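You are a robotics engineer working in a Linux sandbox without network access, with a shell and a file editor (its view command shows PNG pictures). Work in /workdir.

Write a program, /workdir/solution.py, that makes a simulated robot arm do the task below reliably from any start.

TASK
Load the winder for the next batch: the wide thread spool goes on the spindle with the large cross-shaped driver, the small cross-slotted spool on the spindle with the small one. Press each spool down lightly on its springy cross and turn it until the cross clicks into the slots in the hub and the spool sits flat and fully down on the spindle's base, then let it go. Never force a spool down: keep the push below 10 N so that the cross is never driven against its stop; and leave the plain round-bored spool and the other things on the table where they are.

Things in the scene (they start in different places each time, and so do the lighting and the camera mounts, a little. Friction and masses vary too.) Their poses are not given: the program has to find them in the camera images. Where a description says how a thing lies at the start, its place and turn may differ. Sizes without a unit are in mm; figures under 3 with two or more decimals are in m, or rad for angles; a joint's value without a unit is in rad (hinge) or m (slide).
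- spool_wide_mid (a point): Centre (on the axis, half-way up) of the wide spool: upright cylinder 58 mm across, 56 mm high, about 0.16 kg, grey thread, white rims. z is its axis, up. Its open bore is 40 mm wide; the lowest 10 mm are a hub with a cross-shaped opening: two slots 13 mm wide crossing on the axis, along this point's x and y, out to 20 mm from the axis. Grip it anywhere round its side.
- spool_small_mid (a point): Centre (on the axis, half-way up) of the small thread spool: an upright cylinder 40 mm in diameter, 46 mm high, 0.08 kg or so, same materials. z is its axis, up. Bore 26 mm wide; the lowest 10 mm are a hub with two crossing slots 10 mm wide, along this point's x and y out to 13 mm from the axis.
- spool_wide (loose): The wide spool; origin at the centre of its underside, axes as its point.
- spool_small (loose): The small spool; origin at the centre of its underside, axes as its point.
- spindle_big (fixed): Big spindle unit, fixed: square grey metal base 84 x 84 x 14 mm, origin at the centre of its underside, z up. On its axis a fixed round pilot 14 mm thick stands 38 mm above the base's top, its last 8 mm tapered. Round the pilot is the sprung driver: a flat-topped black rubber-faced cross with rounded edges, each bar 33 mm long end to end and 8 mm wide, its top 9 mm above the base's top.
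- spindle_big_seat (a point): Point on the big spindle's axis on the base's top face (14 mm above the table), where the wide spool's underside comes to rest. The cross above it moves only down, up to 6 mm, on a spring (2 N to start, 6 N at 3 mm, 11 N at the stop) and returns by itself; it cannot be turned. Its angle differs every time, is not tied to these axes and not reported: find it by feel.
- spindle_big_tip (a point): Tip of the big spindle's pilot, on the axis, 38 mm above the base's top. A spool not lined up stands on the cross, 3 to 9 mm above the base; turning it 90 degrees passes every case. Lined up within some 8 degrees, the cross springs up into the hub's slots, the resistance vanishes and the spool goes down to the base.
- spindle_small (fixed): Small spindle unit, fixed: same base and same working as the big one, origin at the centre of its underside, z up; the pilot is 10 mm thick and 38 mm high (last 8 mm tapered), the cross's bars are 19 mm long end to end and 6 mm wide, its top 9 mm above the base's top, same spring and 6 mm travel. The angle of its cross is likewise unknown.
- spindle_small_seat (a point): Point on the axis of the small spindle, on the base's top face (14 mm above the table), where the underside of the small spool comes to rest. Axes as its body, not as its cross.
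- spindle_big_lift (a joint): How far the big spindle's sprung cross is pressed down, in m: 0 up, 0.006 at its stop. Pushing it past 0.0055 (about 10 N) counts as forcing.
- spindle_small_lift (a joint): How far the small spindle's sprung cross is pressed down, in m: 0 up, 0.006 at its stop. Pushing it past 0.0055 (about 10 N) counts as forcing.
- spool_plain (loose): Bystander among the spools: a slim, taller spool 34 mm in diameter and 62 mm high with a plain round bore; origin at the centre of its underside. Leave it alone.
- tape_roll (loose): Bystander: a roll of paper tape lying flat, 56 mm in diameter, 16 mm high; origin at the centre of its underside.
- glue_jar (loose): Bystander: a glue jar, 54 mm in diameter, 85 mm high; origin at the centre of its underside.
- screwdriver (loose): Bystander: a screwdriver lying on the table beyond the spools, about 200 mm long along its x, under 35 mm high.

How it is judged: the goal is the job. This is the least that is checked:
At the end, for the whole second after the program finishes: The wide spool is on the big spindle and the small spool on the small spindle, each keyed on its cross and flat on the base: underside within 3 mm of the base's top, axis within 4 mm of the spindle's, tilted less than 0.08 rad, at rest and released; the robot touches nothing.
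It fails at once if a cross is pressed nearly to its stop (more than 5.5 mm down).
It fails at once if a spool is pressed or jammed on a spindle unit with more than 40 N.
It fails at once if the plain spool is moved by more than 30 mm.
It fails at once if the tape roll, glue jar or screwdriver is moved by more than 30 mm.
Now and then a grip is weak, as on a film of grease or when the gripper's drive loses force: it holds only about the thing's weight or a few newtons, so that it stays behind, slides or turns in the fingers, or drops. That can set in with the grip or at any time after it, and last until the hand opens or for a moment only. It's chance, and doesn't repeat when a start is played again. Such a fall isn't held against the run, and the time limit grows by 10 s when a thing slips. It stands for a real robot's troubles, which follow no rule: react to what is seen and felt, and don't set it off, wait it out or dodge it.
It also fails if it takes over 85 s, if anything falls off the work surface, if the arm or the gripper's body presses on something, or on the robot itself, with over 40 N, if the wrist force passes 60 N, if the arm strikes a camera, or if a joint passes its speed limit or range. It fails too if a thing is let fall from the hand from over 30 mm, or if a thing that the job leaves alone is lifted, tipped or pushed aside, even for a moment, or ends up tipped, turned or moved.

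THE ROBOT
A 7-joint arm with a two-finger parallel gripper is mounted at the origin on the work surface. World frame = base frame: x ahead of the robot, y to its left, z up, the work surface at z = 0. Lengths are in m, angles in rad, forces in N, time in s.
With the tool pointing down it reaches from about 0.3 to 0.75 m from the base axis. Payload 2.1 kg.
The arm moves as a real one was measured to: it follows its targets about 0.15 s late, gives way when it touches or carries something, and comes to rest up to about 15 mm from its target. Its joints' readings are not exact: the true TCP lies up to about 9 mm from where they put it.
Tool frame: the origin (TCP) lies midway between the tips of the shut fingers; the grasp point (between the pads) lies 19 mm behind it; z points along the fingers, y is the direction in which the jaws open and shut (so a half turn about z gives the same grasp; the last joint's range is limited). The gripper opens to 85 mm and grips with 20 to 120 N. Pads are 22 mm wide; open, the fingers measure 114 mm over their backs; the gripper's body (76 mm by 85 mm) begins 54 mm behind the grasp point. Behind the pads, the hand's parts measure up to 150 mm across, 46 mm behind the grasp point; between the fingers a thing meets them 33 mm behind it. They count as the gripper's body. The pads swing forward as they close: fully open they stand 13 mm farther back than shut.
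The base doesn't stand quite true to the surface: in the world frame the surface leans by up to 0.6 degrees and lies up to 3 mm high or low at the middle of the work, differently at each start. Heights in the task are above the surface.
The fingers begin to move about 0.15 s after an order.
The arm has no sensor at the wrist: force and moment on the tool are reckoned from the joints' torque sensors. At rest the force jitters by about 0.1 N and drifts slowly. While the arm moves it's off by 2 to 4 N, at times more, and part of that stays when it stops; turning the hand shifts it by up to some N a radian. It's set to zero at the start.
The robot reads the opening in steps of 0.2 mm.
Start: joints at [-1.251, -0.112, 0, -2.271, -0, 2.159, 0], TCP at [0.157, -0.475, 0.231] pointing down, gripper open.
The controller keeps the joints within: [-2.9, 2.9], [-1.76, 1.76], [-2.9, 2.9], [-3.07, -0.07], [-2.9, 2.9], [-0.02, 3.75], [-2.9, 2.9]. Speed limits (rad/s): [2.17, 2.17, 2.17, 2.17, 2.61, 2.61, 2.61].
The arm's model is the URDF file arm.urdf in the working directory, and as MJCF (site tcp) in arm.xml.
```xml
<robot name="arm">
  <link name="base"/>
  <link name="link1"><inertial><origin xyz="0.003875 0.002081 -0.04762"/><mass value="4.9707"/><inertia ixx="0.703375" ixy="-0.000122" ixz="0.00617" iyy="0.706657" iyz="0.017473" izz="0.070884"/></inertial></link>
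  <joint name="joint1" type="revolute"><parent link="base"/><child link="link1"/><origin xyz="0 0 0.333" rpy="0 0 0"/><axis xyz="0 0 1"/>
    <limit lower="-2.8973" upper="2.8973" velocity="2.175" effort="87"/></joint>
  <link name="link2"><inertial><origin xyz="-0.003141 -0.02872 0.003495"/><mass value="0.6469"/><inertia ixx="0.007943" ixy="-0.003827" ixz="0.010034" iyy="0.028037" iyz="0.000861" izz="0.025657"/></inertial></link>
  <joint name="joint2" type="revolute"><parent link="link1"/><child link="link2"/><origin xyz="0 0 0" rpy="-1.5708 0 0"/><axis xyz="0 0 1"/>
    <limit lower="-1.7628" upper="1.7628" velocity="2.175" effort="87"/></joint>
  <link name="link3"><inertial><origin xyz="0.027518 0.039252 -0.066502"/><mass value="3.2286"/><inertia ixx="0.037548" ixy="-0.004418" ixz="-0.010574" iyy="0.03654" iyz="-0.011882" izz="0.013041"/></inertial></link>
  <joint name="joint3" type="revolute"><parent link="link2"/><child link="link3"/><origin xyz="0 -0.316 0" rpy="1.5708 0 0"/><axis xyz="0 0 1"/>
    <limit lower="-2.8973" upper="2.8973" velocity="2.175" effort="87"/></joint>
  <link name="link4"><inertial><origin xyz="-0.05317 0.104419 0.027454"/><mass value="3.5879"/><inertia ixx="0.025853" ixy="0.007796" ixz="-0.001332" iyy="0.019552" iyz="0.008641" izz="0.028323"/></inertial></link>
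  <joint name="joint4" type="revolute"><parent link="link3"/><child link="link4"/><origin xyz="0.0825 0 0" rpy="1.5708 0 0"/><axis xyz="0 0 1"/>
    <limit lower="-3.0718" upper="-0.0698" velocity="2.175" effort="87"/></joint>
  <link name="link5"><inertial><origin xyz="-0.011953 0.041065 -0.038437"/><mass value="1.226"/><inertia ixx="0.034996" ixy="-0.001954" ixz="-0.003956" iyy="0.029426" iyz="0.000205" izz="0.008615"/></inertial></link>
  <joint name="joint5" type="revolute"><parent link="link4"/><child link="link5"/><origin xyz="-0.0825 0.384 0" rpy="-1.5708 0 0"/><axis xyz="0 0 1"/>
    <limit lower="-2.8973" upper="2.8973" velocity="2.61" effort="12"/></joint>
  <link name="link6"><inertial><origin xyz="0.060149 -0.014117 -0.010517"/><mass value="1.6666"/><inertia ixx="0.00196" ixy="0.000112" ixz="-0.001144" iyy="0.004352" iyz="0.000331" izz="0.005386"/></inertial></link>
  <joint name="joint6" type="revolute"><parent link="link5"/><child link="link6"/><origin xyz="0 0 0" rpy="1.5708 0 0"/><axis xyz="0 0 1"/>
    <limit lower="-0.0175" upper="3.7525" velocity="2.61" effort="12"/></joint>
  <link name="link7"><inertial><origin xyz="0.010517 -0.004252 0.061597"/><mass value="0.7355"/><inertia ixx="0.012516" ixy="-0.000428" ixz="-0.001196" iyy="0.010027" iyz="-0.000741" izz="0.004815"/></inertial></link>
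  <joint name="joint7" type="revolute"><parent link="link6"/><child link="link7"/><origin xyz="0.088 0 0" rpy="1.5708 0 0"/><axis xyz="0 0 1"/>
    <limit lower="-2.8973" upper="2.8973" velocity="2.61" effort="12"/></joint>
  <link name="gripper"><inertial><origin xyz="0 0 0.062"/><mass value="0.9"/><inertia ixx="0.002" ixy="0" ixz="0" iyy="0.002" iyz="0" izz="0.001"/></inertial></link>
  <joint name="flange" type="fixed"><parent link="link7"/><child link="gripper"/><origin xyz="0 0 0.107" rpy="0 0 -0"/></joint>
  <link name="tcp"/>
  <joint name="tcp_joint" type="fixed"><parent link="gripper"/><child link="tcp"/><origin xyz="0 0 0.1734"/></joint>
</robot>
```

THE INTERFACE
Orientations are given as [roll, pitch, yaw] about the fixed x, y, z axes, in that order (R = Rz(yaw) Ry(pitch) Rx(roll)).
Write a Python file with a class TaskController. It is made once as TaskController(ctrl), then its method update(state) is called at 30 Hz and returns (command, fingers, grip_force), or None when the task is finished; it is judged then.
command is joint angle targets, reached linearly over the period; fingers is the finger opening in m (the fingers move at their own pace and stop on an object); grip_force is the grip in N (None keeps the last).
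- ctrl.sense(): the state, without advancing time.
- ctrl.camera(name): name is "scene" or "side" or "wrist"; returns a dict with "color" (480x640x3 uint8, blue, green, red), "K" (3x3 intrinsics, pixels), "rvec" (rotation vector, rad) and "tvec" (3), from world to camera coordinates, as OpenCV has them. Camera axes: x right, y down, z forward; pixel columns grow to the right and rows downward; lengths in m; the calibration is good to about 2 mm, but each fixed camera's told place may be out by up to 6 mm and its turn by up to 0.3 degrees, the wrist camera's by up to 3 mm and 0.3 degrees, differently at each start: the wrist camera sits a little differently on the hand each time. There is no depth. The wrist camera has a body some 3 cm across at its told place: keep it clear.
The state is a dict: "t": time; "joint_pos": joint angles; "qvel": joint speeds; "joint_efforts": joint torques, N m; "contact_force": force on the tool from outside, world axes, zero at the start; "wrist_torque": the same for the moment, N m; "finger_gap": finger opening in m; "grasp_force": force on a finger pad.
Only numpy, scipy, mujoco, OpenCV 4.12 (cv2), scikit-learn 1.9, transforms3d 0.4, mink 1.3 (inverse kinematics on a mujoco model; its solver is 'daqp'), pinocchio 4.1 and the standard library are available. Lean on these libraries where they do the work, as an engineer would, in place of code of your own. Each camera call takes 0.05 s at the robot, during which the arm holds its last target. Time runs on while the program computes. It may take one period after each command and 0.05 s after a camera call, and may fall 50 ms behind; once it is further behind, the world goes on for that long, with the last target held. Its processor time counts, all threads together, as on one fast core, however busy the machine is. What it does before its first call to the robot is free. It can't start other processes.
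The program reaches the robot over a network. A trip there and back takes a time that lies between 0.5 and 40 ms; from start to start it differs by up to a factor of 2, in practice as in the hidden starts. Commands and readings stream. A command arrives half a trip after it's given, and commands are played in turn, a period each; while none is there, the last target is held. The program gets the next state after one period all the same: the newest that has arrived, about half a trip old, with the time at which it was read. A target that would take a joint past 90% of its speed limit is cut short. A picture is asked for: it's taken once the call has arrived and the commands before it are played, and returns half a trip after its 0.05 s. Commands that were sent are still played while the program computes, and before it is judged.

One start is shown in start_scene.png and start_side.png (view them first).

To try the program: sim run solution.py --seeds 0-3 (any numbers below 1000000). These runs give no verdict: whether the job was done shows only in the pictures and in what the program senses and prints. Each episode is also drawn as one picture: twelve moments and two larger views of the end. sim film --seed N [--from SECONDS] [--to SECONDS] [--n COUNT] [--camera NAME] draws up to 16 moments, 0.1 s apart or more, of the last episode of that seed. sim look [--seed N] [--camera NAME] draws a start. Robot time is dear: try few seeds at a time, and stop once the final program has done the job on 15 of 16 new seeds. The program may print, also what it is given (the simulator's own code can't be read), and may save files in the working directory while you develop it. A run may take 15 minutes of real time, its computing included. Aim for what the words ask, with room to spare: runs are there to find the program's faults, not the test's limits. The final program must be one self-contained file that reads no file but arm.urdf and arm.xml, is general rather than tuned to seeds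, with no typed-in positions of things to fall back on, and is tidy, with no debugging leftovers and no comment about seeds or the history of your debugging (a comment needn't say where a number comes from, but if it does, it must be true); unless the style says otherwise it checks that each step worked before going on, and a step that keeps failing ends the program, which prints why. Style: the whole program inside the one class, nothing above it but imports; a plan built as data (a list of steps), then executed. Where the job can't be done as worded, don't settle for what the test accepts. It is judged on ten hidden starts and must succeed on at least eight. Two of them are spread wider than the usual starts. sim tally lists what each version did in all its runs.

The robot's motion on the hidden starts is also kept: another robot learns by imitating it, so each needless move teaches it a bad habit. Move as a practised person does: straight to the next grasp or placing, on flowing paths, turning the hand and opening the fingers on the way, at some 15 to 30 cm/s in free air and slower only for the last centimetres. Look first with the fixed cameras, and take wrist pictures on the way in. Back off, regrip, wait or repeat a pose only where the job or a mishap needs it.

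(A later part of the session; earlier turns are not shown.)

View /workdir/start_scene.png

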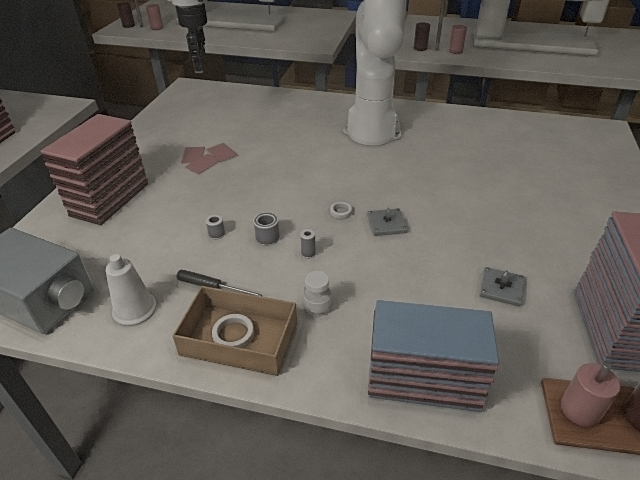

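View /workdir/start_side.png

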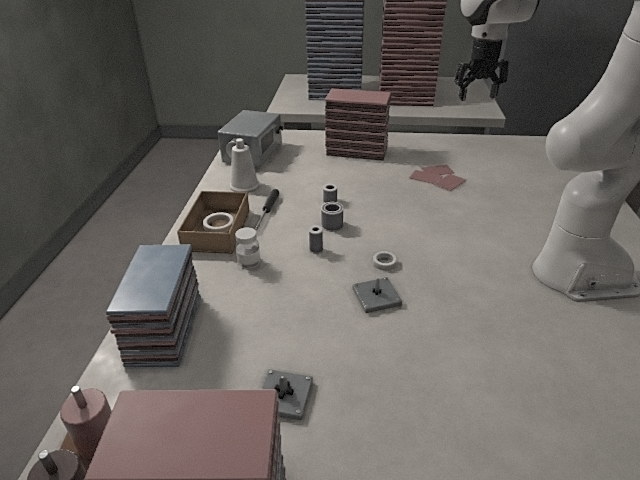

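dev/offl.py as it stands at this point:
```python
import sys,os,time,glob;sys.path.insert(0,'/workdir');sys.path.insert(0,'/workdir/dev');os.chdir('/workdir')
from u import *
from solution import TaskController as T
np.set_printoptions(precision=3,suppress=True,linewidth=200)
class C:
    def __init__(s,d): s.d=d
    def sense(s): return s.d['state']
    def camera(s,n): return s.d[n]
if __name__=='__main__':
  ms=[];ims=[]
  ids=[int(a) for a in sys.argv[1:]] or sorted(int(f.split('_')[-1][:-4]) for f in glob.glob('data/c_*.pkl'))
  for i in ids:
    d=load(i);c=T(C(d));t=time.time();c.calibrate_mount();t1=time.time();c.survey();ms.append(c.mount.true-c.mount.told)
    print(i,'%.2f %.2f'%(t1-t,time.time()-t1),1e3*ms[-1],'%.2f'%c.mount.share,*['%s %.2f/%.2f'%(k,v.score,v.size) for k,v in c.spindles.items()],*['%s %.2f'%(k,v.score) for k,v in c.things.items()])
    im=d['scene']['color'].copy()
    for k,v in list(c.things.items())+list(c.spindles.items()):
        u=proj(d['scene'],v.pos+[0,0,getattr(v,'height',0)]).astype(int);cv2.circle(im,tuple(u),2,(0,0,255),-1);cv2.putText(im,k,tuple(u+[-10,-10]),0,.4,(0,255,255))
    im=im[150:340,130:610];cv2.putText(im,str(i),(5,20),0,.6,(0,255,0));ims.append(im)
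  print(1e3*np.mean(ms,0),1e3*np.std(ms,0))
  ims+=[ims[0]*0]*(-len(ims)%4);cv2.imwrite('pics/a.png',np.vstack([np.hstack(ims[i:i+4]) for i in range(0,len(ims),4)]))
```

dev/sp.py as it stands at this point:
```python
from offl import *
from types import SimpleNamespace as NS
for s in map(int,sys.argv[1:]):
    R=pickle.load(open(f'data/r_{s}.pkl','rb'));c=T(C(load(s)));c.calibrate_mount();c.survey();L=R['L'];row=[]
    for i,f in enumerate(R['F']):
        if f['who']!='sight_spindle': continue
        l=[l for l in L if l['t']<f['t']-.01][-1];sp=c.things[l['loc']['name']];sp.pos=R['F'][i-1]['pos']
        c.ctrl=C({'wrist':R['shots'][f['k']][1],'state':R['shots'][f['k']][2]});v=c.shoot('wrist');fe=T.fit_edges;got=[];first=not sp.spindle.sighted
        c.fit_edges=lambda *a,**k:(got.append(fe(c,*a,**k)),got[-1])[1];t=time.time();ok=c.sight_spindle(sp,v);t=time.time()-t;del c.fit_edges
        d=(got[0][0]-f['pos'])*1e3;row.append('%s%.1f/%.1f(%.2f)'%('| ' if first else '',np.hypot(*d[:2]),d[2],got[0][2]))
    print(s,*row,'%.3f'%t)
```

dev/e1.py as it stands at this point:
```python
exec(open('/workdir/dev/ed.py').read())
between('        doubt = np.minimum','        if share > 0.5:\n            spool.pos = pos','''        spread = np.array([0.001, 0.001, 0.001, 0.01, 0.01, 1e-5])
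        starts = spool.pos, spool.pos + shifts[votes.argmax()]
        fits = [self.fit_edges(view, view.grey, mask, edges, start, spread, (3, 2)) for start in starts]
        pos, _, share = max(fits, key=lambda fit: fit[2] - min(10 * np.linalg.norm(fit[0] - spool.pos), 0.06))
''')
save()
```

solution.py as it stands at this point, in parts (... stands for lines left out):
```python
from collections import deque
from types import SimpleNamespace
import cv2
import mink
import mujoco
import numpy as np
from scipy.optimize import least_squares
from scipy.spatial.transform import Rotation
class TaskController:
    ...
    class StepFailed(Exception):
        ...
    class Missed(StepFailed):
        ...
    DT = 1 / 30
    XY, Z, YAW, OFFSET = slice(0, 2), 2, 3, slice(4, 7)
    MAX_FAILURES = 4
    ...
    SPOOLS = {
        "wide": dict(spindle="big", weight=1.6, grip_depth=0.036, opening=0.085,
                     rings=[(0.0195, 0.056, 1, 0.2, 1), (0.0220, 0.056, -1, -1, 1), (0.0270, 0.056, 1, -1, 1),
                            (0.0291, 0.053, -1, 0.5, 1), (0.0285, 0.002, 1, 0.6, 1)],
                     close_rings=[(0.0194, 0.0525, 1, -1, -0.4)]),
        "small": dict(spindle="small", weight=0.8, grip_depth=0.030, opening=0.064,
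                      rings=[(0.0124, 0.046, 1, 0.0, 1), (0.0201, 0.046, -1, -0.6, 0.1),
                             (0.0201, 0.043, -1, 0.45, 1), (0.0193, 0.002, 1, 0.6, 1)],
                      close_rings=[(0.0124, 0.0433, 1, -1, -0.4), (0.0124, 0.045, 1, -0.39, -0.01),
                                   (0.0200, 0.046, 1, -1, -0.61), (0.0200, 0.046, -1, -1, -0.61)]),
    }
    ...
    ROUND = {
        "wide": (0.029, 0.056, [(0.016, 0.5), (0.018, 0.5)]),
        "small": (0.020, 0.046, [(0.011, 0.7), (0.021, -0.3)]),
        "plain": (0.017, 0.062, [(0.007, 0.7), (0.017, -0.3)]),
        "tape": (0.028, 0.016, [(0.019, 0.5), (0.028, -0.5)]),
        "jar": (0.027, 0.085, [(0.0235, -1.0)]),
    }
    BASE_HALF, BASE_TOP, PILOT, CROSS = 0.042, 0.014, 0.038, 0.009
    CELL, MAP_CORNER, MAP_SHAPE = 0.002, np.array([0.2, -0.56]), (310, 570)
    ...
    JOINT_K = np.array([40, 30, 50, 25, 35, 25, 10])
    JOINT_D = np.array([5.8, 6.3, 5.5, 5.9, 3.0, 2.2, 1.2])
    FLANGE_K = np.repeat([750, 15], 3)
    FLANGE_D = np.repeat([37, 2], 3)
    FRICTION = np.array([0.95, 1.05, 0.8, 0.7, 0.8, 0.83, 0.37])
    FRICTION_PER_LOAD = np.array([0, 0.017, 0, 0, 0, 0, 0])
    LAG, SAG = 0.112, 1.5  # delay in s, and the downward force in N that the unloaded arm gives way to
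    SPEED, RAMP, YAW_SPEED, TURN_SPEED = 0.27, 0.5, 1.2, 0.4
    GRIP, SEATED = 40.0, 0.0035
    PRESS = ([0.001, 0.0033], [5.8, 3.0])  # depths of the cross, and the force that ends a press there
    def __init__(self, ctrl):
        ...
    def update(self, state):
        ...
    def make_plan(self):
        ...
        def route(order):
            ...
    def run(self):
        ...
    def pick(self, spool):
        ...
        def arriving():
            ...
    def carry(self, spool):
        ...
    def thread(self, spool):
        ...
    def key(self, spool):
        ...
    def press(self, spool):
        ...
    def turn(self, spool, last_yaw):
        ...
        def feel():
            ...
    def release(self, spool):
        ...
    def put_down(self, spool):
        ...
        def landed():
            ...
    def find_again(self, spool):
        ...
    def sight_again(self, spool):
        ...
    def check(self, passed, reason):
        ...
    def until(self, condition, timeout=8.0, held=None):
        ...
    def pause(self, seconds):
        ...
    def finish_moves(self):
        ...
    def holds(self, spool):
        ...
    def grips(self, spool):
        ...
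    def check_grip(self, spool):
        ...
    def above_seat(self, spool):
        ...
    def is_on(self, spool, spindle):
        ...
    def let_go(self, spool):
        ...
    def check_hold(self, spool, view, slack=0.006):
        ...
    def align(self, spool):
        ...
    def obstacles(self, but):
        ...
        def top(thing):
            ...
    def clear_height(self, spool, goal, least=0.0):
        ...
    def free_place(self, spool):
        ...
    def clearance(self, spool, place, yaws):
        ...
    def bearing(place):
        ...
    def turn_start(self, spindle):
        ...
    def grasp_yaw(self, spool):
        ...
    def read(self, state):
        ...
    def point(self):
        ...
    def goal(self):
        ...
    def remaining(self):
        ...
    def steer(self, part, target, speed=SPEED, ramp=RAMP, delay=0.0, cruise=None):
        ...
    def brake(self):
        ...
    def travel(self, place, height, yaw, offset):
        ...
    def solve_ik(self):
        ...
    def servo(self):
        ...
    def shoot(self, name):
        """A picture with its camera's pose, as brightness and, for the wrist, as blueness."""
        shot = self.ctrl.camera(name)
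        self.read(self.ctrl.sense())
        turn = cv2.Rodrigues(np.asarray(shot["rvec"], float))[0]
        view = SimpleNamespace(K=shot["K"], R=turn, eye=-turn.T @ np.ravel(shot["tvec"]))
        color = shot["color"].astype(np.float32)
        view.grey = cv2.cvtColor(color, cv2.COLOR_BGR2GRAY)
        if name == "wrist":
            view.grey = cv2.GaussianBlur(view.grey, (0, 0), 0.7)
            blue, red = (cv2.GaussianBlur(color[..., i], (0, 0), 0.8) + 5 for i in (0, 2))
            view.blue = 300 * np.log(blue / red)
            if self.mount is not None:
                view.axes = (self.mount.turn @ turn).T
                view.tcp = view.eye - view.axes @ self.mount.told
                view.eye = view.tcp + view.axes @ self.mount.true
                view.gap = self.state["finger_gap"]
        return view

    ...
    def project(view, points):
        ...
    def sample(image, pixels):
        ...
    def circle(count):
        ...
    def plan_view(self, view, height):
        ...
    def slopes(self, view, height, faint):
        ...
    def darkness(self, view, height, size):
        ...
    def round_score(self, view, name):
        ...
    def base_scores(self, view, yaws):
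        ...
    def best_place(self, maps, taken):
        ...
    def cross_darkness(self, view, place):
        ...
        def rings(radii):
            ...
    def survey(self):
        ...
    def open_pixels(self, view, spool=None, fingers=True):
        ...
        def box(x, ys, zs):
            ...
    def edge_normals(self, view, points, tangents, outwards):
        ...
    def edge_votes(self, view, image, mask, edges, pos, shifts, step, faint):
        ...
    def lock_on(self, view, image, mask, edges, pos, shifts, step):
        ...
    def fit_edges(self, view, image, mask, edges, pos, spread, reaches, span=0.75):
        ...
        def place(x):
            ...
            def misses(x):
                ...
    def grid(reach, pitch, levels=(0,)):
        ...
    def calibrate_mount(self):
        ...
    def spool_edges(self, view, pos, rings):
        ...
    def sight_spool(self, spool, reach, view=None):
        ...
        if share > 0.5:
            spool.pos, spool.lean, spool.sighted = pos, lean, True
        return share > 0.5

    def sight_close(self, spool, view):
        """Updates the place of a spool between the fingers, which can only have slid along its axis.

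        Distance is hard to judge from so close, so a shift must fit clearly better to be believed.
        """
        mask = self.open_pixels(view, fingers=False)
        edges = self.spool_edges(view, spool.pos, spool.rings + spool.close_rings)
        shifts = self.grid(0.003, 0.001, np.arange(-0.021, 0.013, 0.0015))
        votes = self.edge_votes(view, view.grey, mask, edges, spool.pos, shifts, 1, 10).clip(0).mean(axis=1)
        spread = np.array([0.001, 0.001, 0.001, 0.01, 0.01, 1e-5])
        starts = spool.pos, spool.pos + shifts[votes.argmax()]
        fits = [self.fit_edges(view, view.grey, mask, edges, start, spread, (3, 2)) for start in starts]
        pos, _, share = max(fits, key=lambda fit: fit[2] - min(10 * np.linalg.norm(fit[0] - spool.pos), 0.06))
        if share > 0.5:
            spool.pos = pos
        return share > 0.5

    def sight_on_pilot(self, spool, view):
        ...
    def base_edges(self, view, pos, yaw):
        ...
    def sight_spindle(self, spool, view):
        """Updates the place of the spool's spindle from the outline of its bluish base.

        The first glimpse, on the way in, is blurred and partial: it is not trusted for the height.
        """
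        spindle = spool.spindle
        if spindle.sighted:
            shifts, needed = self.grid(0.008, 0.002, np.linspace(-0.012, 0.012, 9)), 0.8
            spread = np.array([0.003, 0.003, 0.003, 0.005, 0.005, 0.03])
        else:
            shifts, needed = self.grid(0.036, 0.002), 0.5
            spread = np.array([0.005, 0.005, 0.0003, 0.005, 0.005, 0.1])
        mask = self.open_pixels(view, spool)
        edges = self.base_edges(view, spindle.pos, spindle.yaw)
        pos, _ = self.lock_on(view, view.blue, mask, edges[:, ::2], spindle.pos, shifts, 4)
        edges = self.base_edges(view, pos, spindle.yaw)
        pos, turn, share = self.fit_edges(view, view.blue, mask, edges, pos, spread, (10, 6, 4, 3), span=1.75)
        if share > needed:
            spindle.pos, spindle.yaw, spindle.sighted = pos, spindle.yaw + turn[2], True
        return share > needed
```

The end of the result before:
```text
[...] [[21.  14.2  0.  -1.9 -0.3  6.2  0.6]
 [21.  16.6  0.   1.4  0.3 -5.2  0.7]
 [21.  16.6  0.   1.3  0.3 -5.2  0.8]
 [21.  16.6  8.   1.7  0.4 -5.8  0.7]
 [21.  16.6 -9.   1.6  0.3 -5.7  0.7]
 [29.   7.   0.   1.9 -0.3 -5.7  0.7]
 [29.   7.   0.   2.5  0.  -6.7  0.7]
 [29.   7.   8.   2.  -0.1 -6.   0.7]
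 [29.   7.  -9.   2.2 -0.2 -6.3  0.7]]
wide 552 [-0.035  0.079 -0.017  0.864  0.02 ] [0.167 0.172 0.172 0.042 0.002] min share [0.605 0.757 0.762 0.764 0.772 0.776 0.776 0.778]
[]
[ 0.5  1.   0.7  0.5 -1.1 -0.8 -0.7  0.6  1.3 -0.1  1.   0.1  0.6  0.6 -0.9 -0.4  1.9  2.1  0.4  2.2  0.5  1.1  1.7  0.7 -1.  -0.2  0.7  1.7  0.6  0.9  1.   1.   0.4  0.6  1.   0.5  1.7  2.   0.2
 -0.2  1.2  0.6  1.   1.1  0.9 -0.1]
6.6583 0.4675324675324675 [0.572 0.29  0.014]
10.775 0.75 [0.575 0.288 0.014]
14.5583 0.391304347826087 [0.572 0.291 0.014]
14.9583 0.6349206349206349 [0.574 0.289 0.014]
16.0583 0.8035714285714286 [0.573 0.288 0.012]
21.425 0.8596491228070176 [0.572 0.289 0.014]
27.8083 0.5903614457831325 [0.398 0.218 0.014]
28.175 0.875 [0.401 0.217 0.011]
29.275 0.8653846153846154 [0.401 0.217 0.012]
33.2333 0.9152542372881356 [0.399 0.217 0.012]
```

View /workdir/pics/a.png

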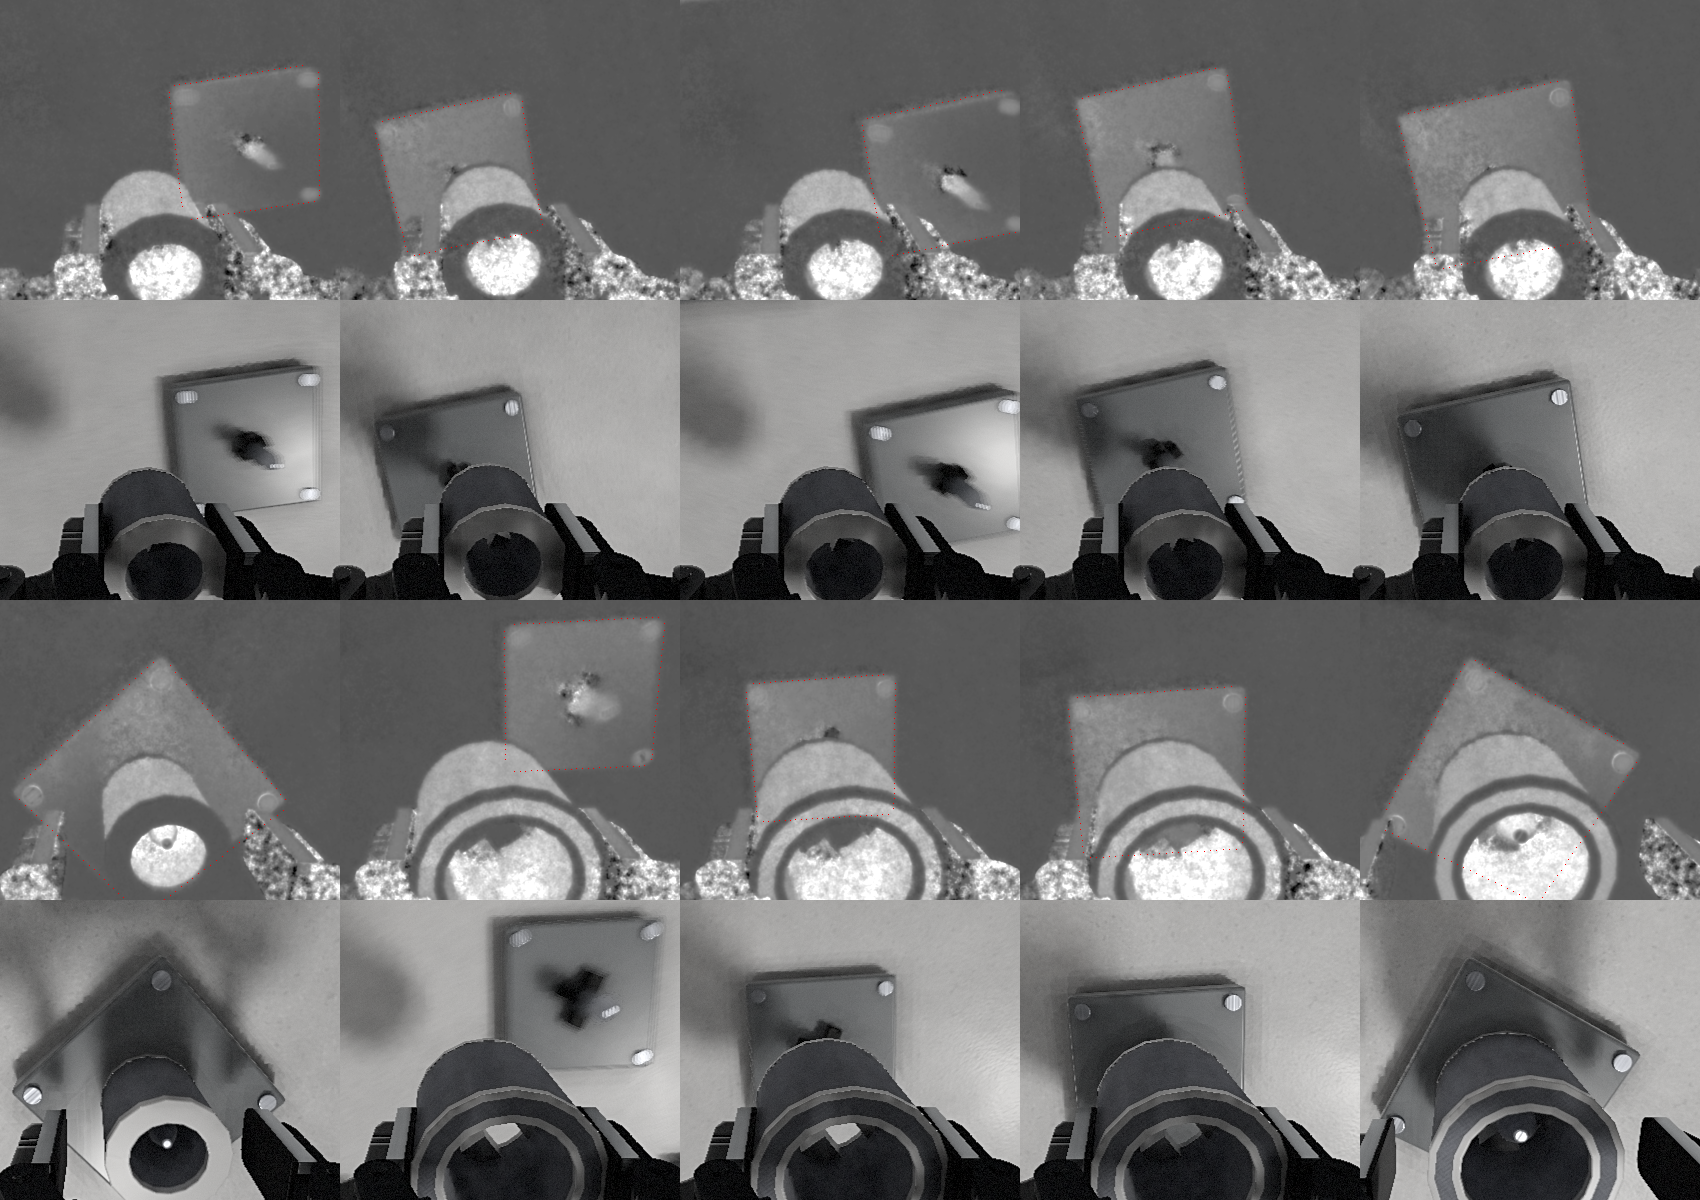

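```bash
cd /workdir/dev; python - <<'EOF'
from offl import *
for s in range(1,30):
    R=pickle.load(open(f'data/r_{s}.pkl','rb'));row=[]
    for f in [f for f in R['F'] if f['who']=='sight_spindle' and f['share']>.6][1::4][:2]:
        v=f['view'];col=np.log(cv2.blur(R['shots'][f['k']][1]['color'].astype(np.float32),(3,3))+5);m=np.unpackbits(f['mask']).reshape(480,640);o=[]
        for k in(.75,1.3):
            X=(f['pos']+(f['pts']-f['pos'])*[k,k,0 if k<1 else 1]-v['eye'])@(v['K']@v['R']).T;u=(X[:,:2]/X[:,2:]).round().astype(int).clip(0,[639,479]);u=u[m[u[:,1],u[:,0]]>0];c=col[u[:,1],u[:,0]];o.append(300*np.median(np.c_[c[:,0]-c[:,2],c[:,1]-(c[:,0]+c[:,2])/2],0))
        row.append('base %s table %s diff %s'%(o[0].round(),o[1].round(),(o[0]-o[1]).round()))
    print(s,*row,sep='   ')
EOF
```

```text
1   base [18. -5.] table [-0. -2.] diff [18. -3.]   base [18. -5.] table [-0. -2.] diff [19. -3.]
2   base [17.  4.] table [-0. -1.] diff [18.  5.]   base [16.  3.] table [-0. -1.] diff [16.  4.]
3   base [ 8. -1.] table [-10.   2.] diff [18. -3.]   base [ 8. -1.] table [-10.   2.] diff [18. -3.]
4
5   base [13. -5.] table [-8.  2.] diff [21. -7.]   base [10. -4.] table [-8.  2.] diff [18. -7.]
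6   base [14. -2.] table [-4. -2.] diff [18.  0.]   base [15. -1.] table [-4. -1.] diff [18.  0.]
7   base [15.  3.] table [-4.  4.] diff [19. -1.]   base [15.  3.] table [-4.  4.] diff [19. -1.]
8   base [15. -1.] table [-8.  4.] diff [23. -6.]   base [15. -1.] table [-8.  5.] diff [23. -6.]
9   base [15. -2.] table [-13.   5.] diff [28. -7.]   base [13. -2.] table [-13.   5.] diff [26. -6.]
10   base [9. 3.] table [-15.   3.] diff [25. -1.]   base [10.  3.] table [-15.   3.] diff [25. -1.]
11   base [24.  3.] table [-6.  2.] diff [29.  1.]   base [24.  4.] table [-6.  2.] diff [30.  1.]
12   base [13. -4.] table [-1.  4.] diff [13. -8.]   base [12. -4.] table [-0.  4.] diff [12. -8.]
13   base [11.  2.] table [-3. -0.] diff [14.  2.]   base [14.  3.] table [-3. -0.] diff [17.  3.]
14   base [10.  4.] table [-3.  1.] diff [13.  3.]   base [10.  4.] table [-3.  1.] diff [12.  3.]
15   base [17.  4.] table [ 1. -0.] diff [16.  4.]   base [18.  4.] table [ 1. -0.] diff [17.  4.]
16   base [16. -1.] table [-1.  4.] diff [17. -5.]   base [16. -1.] table [-1.  4.] diff [18. -5.]
17   base [24.  4.] table [ 3. -2.] diff [21.  5.]   base [24.  4.] table [ 3. -2.] diff [21.  5.]
18   base [16.  0.] table [-19.   1.] diff [35. -1.]   base [16. -0.] table [-19.   1.] diff [35. -1.]
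19   base [15.  6.] table [-8. -5.] diff [23. 10.]   base [16.  6.] table [-8. -5.] diff [24. 11.]
20   base [17. -3.] table [-13.   6.] diff [29. -9.]   base [17. -3.] table [-12.   6.] diff [30. -9.]
21   base [ 9. -1.] table [-13.   4.] diff [22. -6.]   base [10. -1.] table [-13.   4.] diff [23. -6.]
22   base [24.  5.] table [-6.  4.] diff [30.  1.]   base [21.  4.] table [-6.  4.] diff [26.  0.]
23   base [13. -1.] table [-12.   1.] diff [25. -3.]   base [13. -1.] table [-12.   1.] diff [25. -3.]
24   base [10. -2.] table [-7. -0.] diff [17. -2.]   base [13. -3.] table [-7. -0.] diff [20. -2.]
25   base [19. -2.] table [-4. -3.] diff [23.  1.]   base [18. -2.] table [-4. -3.] diff [22.  1.]
26   base [13.  9.] table [-3.  1.] diff [16.  7.]   base [14.  9.] table [-2.  1.] diff [16.  8.]
27   base [15. -1.] table [-2.  5.] diff [16. -6.]   base [14. -1.] table [-1.  5.] diff [15. -6.]
28   base [13.  4.] table [-12.   6.] diff [25. -2.]   base [11.  3.] table [-12.   6.] diff [23. -3.]
29   base [7. 1.] table [-3.  0.] diff [10.  1.]   base [8. 1.] table [-4.  0.] diff [12.  1.]
```

```bash
cd /workdir; python - <<'EOF'
exec(open('/workdir/dev/ed.py').read())
rep("0.012, 9)), 0.8","0.012, 9)), 0.5");rep("self.grid(0.036, 0.002), 0.5","self.grid(0.036, 0.002), 0.35");save()
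EOF
cd dev; cat > lc.py <<'EOF'
from offl import *
from types import SimpleNamespace as NS
D=[]
for s in (12,14,26,27,29,13,24):
    R=pickle.load(open(f'data/r_{s}.pkl','rb'));c=T(C(load(s)));c.calibrate_mount();c.survey();L=R['L']
    for i,f in enumerate(R['F']):
        if f['who']!='sight_spindle' or f['share']<.6: continue
        l=[l for l in L if l['t']<f['t']-.01][-1]
        if np.linalg.norm(f['view']['tcp'][:2]-f['pos'][:2])>.02: continue
        c.ctrl=C({'wrist':R['shots'][f['k']][1],'state':R['shots'][f['k']][2]});v=c.shoot('wrist')
        m=np.zeros((480*4,640*4),np.float32);cv2.fillConvexPoly(m,cv2.convexHull((c.project(v,f['pts'])*4+1.5).round().astype(np.int32)),1);m=cv2.GaussianBlur(cv2.resize(m,(640,480),interpolation=cv2.INTER_AREA),(0,0),1.3)
        k=np.unpackbits(f['mask']).reshape(480,640)>0;con=np.median(v.blue[k&(m>.99)])-np.median(v.blue[k&(m<.01)])
        D.append((c,v,m,con,f['pos'],R['F'][i-1]['pos'],l['loc']['name'],R['spindles'][T.SPOOLS[l['loc']['name']]['spindle']]['yaw']))
for gain,sig in((1,0),(2,0),(2,.8),(2,1.3)):
  for target in(None,10,6,4):
    E=[];rng=np.random.default_rng(0)
    for c,v,m,con,pos,sp,n,yaw in D:
        w=NS(**vars(v));b=v.blue-(0 if target is None else (con-target)*m);w.blue=np.float32(gain*(cv2.GaussianBlur(b,(0,0),sig) if sig else b))
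        S=c.things[n];S.pos=sp;S.spindle=NS(pos=pos+rng.normal(0,.002,3),yaw=yaw,sighted=True);fe=T.fit_edges;got=[]
        c.fit_edges=lambda *a,**k:(got.append(fe(c,*a,**k)),got[-1])[1];c.sight_spindle(S,w);del c.fit_edges;E.append([*(got[0][0]-pos)*1e3,got[0][2]])
    E=np.array(E);print(gain,sig,target,'mean',E.mean(0),'sd',E[:,:3].std(0),'max',abs(E[:,:3]).max(0),'min share %.2f'%E[:,3].min(),'<.5:',(E[:,3]<.5).sum(),len(E))
EOF
python lc.py
```

```text
1 0 None mean [-0.009 -0.008  0.     0.956] sd [0.058 0.048 0.3  ] max [0.251 0.263 1.455] min share 0.68 <.5: 0 43
1 0 10 mean [ 0.044  0.02  -1.285  0.72 ] sd [0.792 0.625 1.419] max [2.039 1.728 4.499] min share 0.46 <.5: 1 43
1 0 6 mean [-0.327  0.525 -2.093  0.116] sd [1.548 1.412 5.047] max [ 4.157  6.718 15.311] min share 0.00 <.5: 43 43
1 0 4 mean [-0.149  0.342 -4.176  0.047] sd [2.344 1.792 6.007] max [ 4.823  4.911 14.182] min share 0.00 <.5: 43 43
2 0 None mean [-0.013 -0.012  0.056  0.98 ] sd [0.053 0.082 0.309] max [0.19  0.474 1.062] min share 0.85 <.5: 0 43
2 0 10 mean [ 0.099  0.108 -1.167  0.905] sd [0.709 0.578 1.284] max [1.793 1.723 4.177] min share 0.80 <.5: 0 43
2 0 6 mean [ 0.297  0.181 -4.412  0.731] sd [1.452 1.031 3.346] max [ 3.507  2.143 16.22 ] min share 0.43 <.5: 1 43
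2 0 4 mean [ 0.087  0.337 -6.081  0.618] sd [1.758 1.345 4.986] max [ 3.766  4.335 16.975] min share 0.40 <.5: 6 43
2 0.8 None mean [-0.047 -0.007 -0.013  0.99 ] sd [0.065 0.09  0.334] max [0.253 0.409 1.434] min share 0.91 <.5: 0 43
2 0.8 10 mean [ 0.04   0.11  -1.095  0.935] sd [0.672 0.541 1.171] max [1.726 1.746 3.86 ] min share 0.80 <.5: 0 43
2 0.8 6 mean [ 0.268  0.262 -4.326  0.695] sd [1.448 1.007 3.718] max [ 3.09   2.686 16.146] min share 0.42 <.5: 4 43
2 0.8 4 mean [ 0.211  0.288 -6.22   0.513] sd [1.843 1.313 5.457] max [ 4.226  2.872 16.856] min share 0.19 <.5: 15 43
2 1.3 None mean [-0.088  0.003 -0.027  0.994] sd [0.093 0.126 0.402] max [0.381 0.48  1.584] min share 0.91 <.5: 0 43
2 1.3 10 mean [-0.066  0.073 -0.9    0.955] sd [0.564 0.512 1.041] max [1.628 1.766 3.433] min share 0.82 <.5: 0 43
2 1.3 6 mean [ 0.247  0.26  -4.101  0.623] sd [1.488 0.993 3.391] max [ 3.19   2.746 11.883] min share 0.32 <.5: 5 43
2 1.3 4 mean [ 0.286  0.253 -6.268  0.395] sd [1.895 1.432 5.356] max [ 4.823  2.981 16.148] min share 0.00 <.5: 33 43
```

```bash
cd /workdir; python - <<'EOF'
exec(open('/workdir/dev/ed.py').read())
rep("0.012, 9)), 0.5","0.012, 9)), 0.6");rep("self.grid(0.036, 0.002), 0.35","self.grid(0.036, 0.002), 0.45")
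rep("(0, 0), 0.8) + 5","(0, 0), 1.1) + 5");rep("300 * np.log","600 * np.log")
rep('''        Distance is hard to judge from so close, so a shift must fit clearly better to be believed.
''','''        Its distance is hard to judge, so a shift must fit clearly better than none to be believed.
''')
rep("which can only have slid along its axis.","which may have slid along its axis.")
save()
EOF
cd dev; python sp.py $(seq 7 29) | cut -c1-220; cd ..; sim run solution.py --seeds 30-33
```

```text
7 | 1.3/-3.1(0.85) 0.0/-0.0(1.00) 0.0/-0.1(1.00) 0.0/-0.0(1.00) | 3.2/-5.3(0.88) 0.0/-0.0(1.00) 0.0/-0.1(1.00) 0.0/-0.1(1.00) 0.0/-0.1(1.00) 0.009
8 | 0.4/0.9(1.00) 0.0/0.3(1.00) 0.0/-0.3(1.00) 0.1/-0.1(1.00) | 0.1/0.3(0.99) 0.0/-0.1(1.00) 0.0/0.0(1.00) 0.1/-0.1(1.00) 0.010
9 | 0.1/-0.3(1.00) 0.1/-0.3(1.00) 0.0/-0.1(1.00) 0.0/-0.1(1.00) | 1.8/4.1(0.94) 0.2/0.6(1.00) 0.0/0.0(1.00) 0.0/0.0(1.00) 0.0/-0.0(1.00) 0.010
10 | 0.3/-0.7(1.00) 0.1/0.3(1.00) 0.0/-0.1(1.00) 0.0/-0.0(0.97) | 0.2/-0.5(0.88) 0.1/0.8(0.94) 0.0/0.2(0.97) 0.0/0.0(0.98) 0.010
11 | 0.7/1.6(1.00) 0.1/0.5(1.00) 0.0/-0.3(1.00) 0.0/-0.0(1.00) | 1.1/3.5(0.96) 0.0/-0.2(1.00) 0.0/-0.2(1.00) 0.1/0.0(1.00) 0.010
12 | 0.5/-1.6(1.00) 0.1/0.3(0.98) 0.1/-0.5(0.95) 0.0/-0.0(0.98) | 0.2/-0.6(1.00) 0.1/0.3(1.00) 0.1/-0.4(1.00) 0.1/0.2(0.95) 0.010
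13 | 0.4/-0.9(1.00) 0.1/0.2(1.00) 0.1/-0.0(1.00) 0.0/-0.1(1.00) | 0.2/-2.3(1.00) 0.1/0.3(1.00) 0.1/-0.2(1.00) 0.2/-0.1(0.93) 0.010
14 | 1.6/3.7(0.84) 0.2/0.6(1.00) 0.1/0.1(0.95) 0.0/-0.0(1.00) | 0.1/0.3(1.00) 0.0/0.1(0.99) 0.0/0.0(0.97) 0.1/0.3(0.98) 0.011
15 | 0.4/0.6(0.93) 0.1/0.4(1.00) 0.1/-0.2(1.00) 0.0/-0.0(1.00) | 1.2/2.7(0.92) 0.1/1.1(1.00) 0.0/-0.0(1.00) 0.1/0.2(0.93) 0.010
16 | 1.3/-2.7(0.98) 0.0/0.0(1.00) 0.0/0.0(1.00) 0.1/-0.1(1.00) 0.1/0.0(1.00) 0.2/0.0(0.99) | 0.3/-0.7(1.00) 0.1/0.2(1.00) 0.1/-0.2(1.00) 0.0/-0.2(1.00) 0.0/-0.1(1.00) 0.0/-0.0(1.00) 0.010
17 | 1.6/-3.6(0.87) 0.1/0.1(1.00) 0.1/0.1(1.00) 0.1/-0.1(1.00) | 0.2/0.3(1.00) 0.2/1.0(1.00) 0.0/-0.4(1.00) 0.0/-0.2(1.00) 0.0/0.0(1.00) 0.010
18 | 0.7/-1.7(1.00) 0.0/0.1(1.00) 0.0/-0.1(1.00) 0.0/-0.2(1.00) 0.1/-0.2(1.00) | 0.2/0.4(0.90) 0.0/0.3(1.00) 0.0/-0.2(1.00) 0.0/0.1(1.00) 0.010
19 | 0.0/0.0(0.96) 0.0/0.0(1.00) 0.0/-0.1(1.00) 0.0/0.1(0.98) | 1.1/-3.2(0.86) 0.0/0.1(1.00) 0.0/-0.2(1.00) 0.1/0.5(0.97) 0.011
20 | 0.3/-0.9(1.00) 0.1/-0.0(1.00) 0.1/-0.0(1.00) 0.1/-0.2(0.96) | 0.9/2.3(1.00) 0.0/0.3(1.00) 0.0/-0.1(1.00) 0.0/-0.0(0.95) 0.010
21 | 0.4/-1.3(1.00) 0.1/-0.3(1.00) 0.3/-0.2(0.98) 0.0/-0.0(0.96) | 0.3/-0.7(0.97) 0.1/0.3(0.98) 0.1/-0.0(0.98) 0.4/-0.4(0.96) 0.0/0.0(1.00) 0.010
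22 | 0.1/0.3(1.00) 0.0/-0.2(1.00) 0.0/-0.0(1.00) 0.0/-0.1(1.00) 0.1/0.0(0.98) | 1.1/2.4(1.00) 0.2/0.5(1.00) 0.0/0.0(1.00) 0.1/0.0(1.00) 0.3/-0.0(0.97) 0.011
23 | 0.6/-1.8(1.00) 0.0/0.0(1.00) 0.0/-0.1(1.00) 0.1/-0.3(0.93) | 0.4/1.0(1.00) 0.0/0.1(1.00) 0.0/-0.0(1.00) 0.1/0.1(1.00) 0.011
24 | 2.0/-3.8(0.95) 0.1/0.5(1.00) 0.1/0.0(1.00) 0.0/0.1(1.00) | 0.3/-0.8(1.00) 0.0/0.3(1.00) 0.0/-0.1(1.00) 0.0/0.1(1.00) 0.010
25 | 0.3/-1.6(1.00) 0.1/0.2(1.00) 0.1/0.1(0.98) 0.0/-0.1(1.00) | 0.3/-1.1(1.00) 0.1/0.1(1.00) 0.1/-0.1(0.98) 0.1/-0.0(1.00) 0.009
26 | 0.2/-0.1(0.93) 0.0/-0.1(1.00) 0.1/-0.1(1.00) 0.0/-0.2(1.00) | 0.1/-0.0(0.84) 0.1/-0.0(1.00) 0.0/-0.3(1.00) 0.1/-0.1(0.98) 0.010
27 | 0.1/-0.0(0.97) 0.0/-0.6(1.00) 0.0/-0.2(1.00) 0.0/0.1(1.00) | 0.1/0.1(0.99) 0.1/-0.2(1.00) 0.1/-0.1(1.00) 0.0/-0.1(1.00) 0.010
28 | 0.0/0.0(1.00) 0.0/-0.2(1.00) 0.0/-0.1(1.00) 0.0/0.0(0.95) | 0.1/-0.0(0.90) 0.1/0.3(1.00) 0.1/0.1(1.00) 0.0/0.0(1.00) 0.010
29 | 0.2/-0.0(0.64) 0.9/-0.1(0.00) 0.5/-0.0(0.91) 0.6/-1.2(0.67) 0.3/-1.9(0.97) 0.2/-0.2(0.98) 0.0/0.1(0.91) | 0.1/-0.0(0.77) 0.1/-0.2(1.00) 0.1/-0.2(1.00) 0.2/-0.2(0.98) 0.010
seed 30: ran (26.97 s, 0.47 s of it while the program computed)
  peaks (forces smoothed over 0.04 s; joint_speed as a share of its limit): {'wrist_N': 7.21, 'joint_speed': 0.38}
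  printed:
    Both spools are keyed and seated.
seed 31: ran (24.83 s, 0.47 s of it while the program computed)
  peaks (forces smoothed over 0.04 s; joint_speed as a share of its limit): {'wrist_N': 8.22, 'joint_speed': 0.39}
  printed:
    Both spools are keyed and seated.
seed 32: ran (28.77 s, 0.47 s of it while the program computed)
  peaks (forces smoothed over 0.04 s; joint_speed as a share of its limit): {'wrist_N': 8.79, 'joint_speed': 0.47}
  printed:
    Both spools are keyed and seated.
seed 33: ran (24.12 s, 0.46 s of it while the program computed)
  peaks (forces smoothed over 0.04 s; joint_speed as a share of its limit): {'wrist_N': 8.48, 'joint_speed': 0.33}
  printed:
    Both spools are keyed and seated.
seed 30 drawn, picture: /workdir/pics/film_53_30.png
seed 31 drawn, picture: /workdir/pics/film_53_31.png
seed 32 drawn, picture: /workdir/pics/film_53_32.png
seed 33 drawn, picture: /workdir/pics/film_53_33.png
4 run
```

View /workdir/pics/film_53_32.png

```bash
cd /workdir; sim run solution.py --seeds 34-39 | grep -v drawn
```

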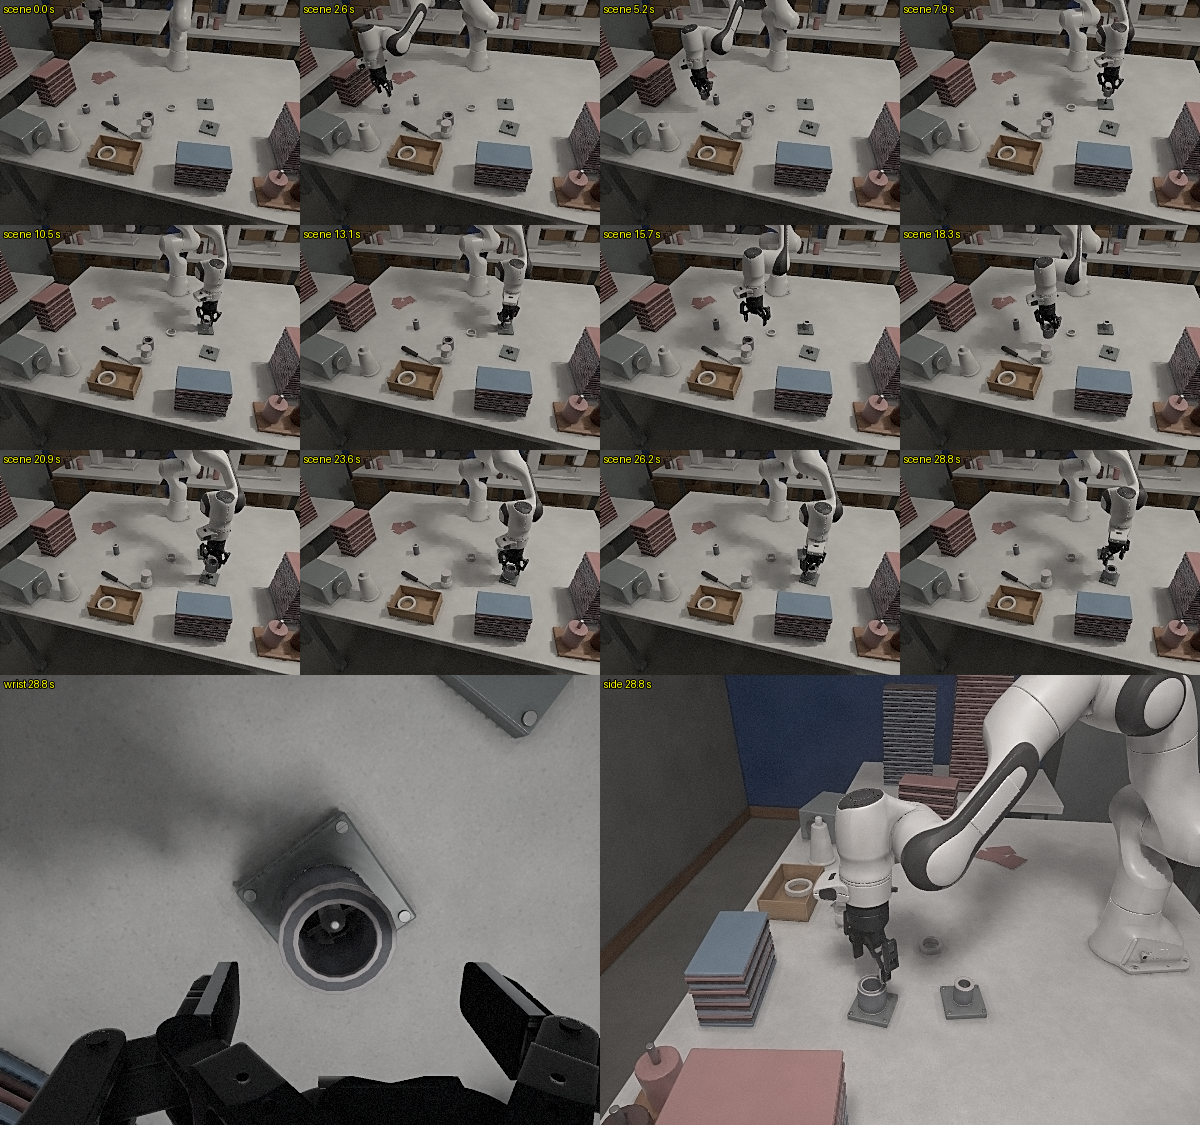

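```text
seed 34: ran (23.64 s, 0.44 s of it while the program computed)
  peaks (forces smoothed over 0.04 s; joint_speed as a share of its limit): {'wrist_N': 5.23, 'joint_speed': 0.31}
  printed:
    Both spools are keyed and seated.
seed 35: ran (23.22 s, 0.45 s of it while the program computed)
  peaks (forces smoothed over 0.04 s; joint_speed as a share of its limit): {'wrist_N': 10.54, 'joint_speed': 0.32}
  printed:
    Both spools are keyed and seated.
seed 36: ran (28.31 s, 0.45 s of it while the program computed)
  peaks (forces smoothed over 0.04 s; joint_speed as a share of its limit): {'wrist_N': 8.48, 'joint_speed': 0.3}
  printed:
    Both spools are keyed and seated.
seed 37: ran (26.17 s, 0.45 s of it while the program computed)
  peaks (forces smoothed over 0.04 s; joint_speed as a share of its limit): {'wrist_N': 6.79, 'joint_speed': 0.34}
  printed:
    Both spools are keyed and seated.
seed 38: ran (23.47 s, 0.44 s of it while the program computed)
  peaks (forces smoothed over 0.04 s; joint_speed as a share of its limit): {'wrist_N': 9.72, 'joint_speed': 0.31}
  printed:
    Both spools are keyed and seated.
seed 39: ran (28.48 s, 0.41 s of it while the program computed)
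  peaks (forces smoothed over 0.04 s; joint_speed as a share of its limit): {'wrist_N': 6.72, 'joint_speed': 0.33}
  printed:
    Both spools are keyed and seated.
6 run
```

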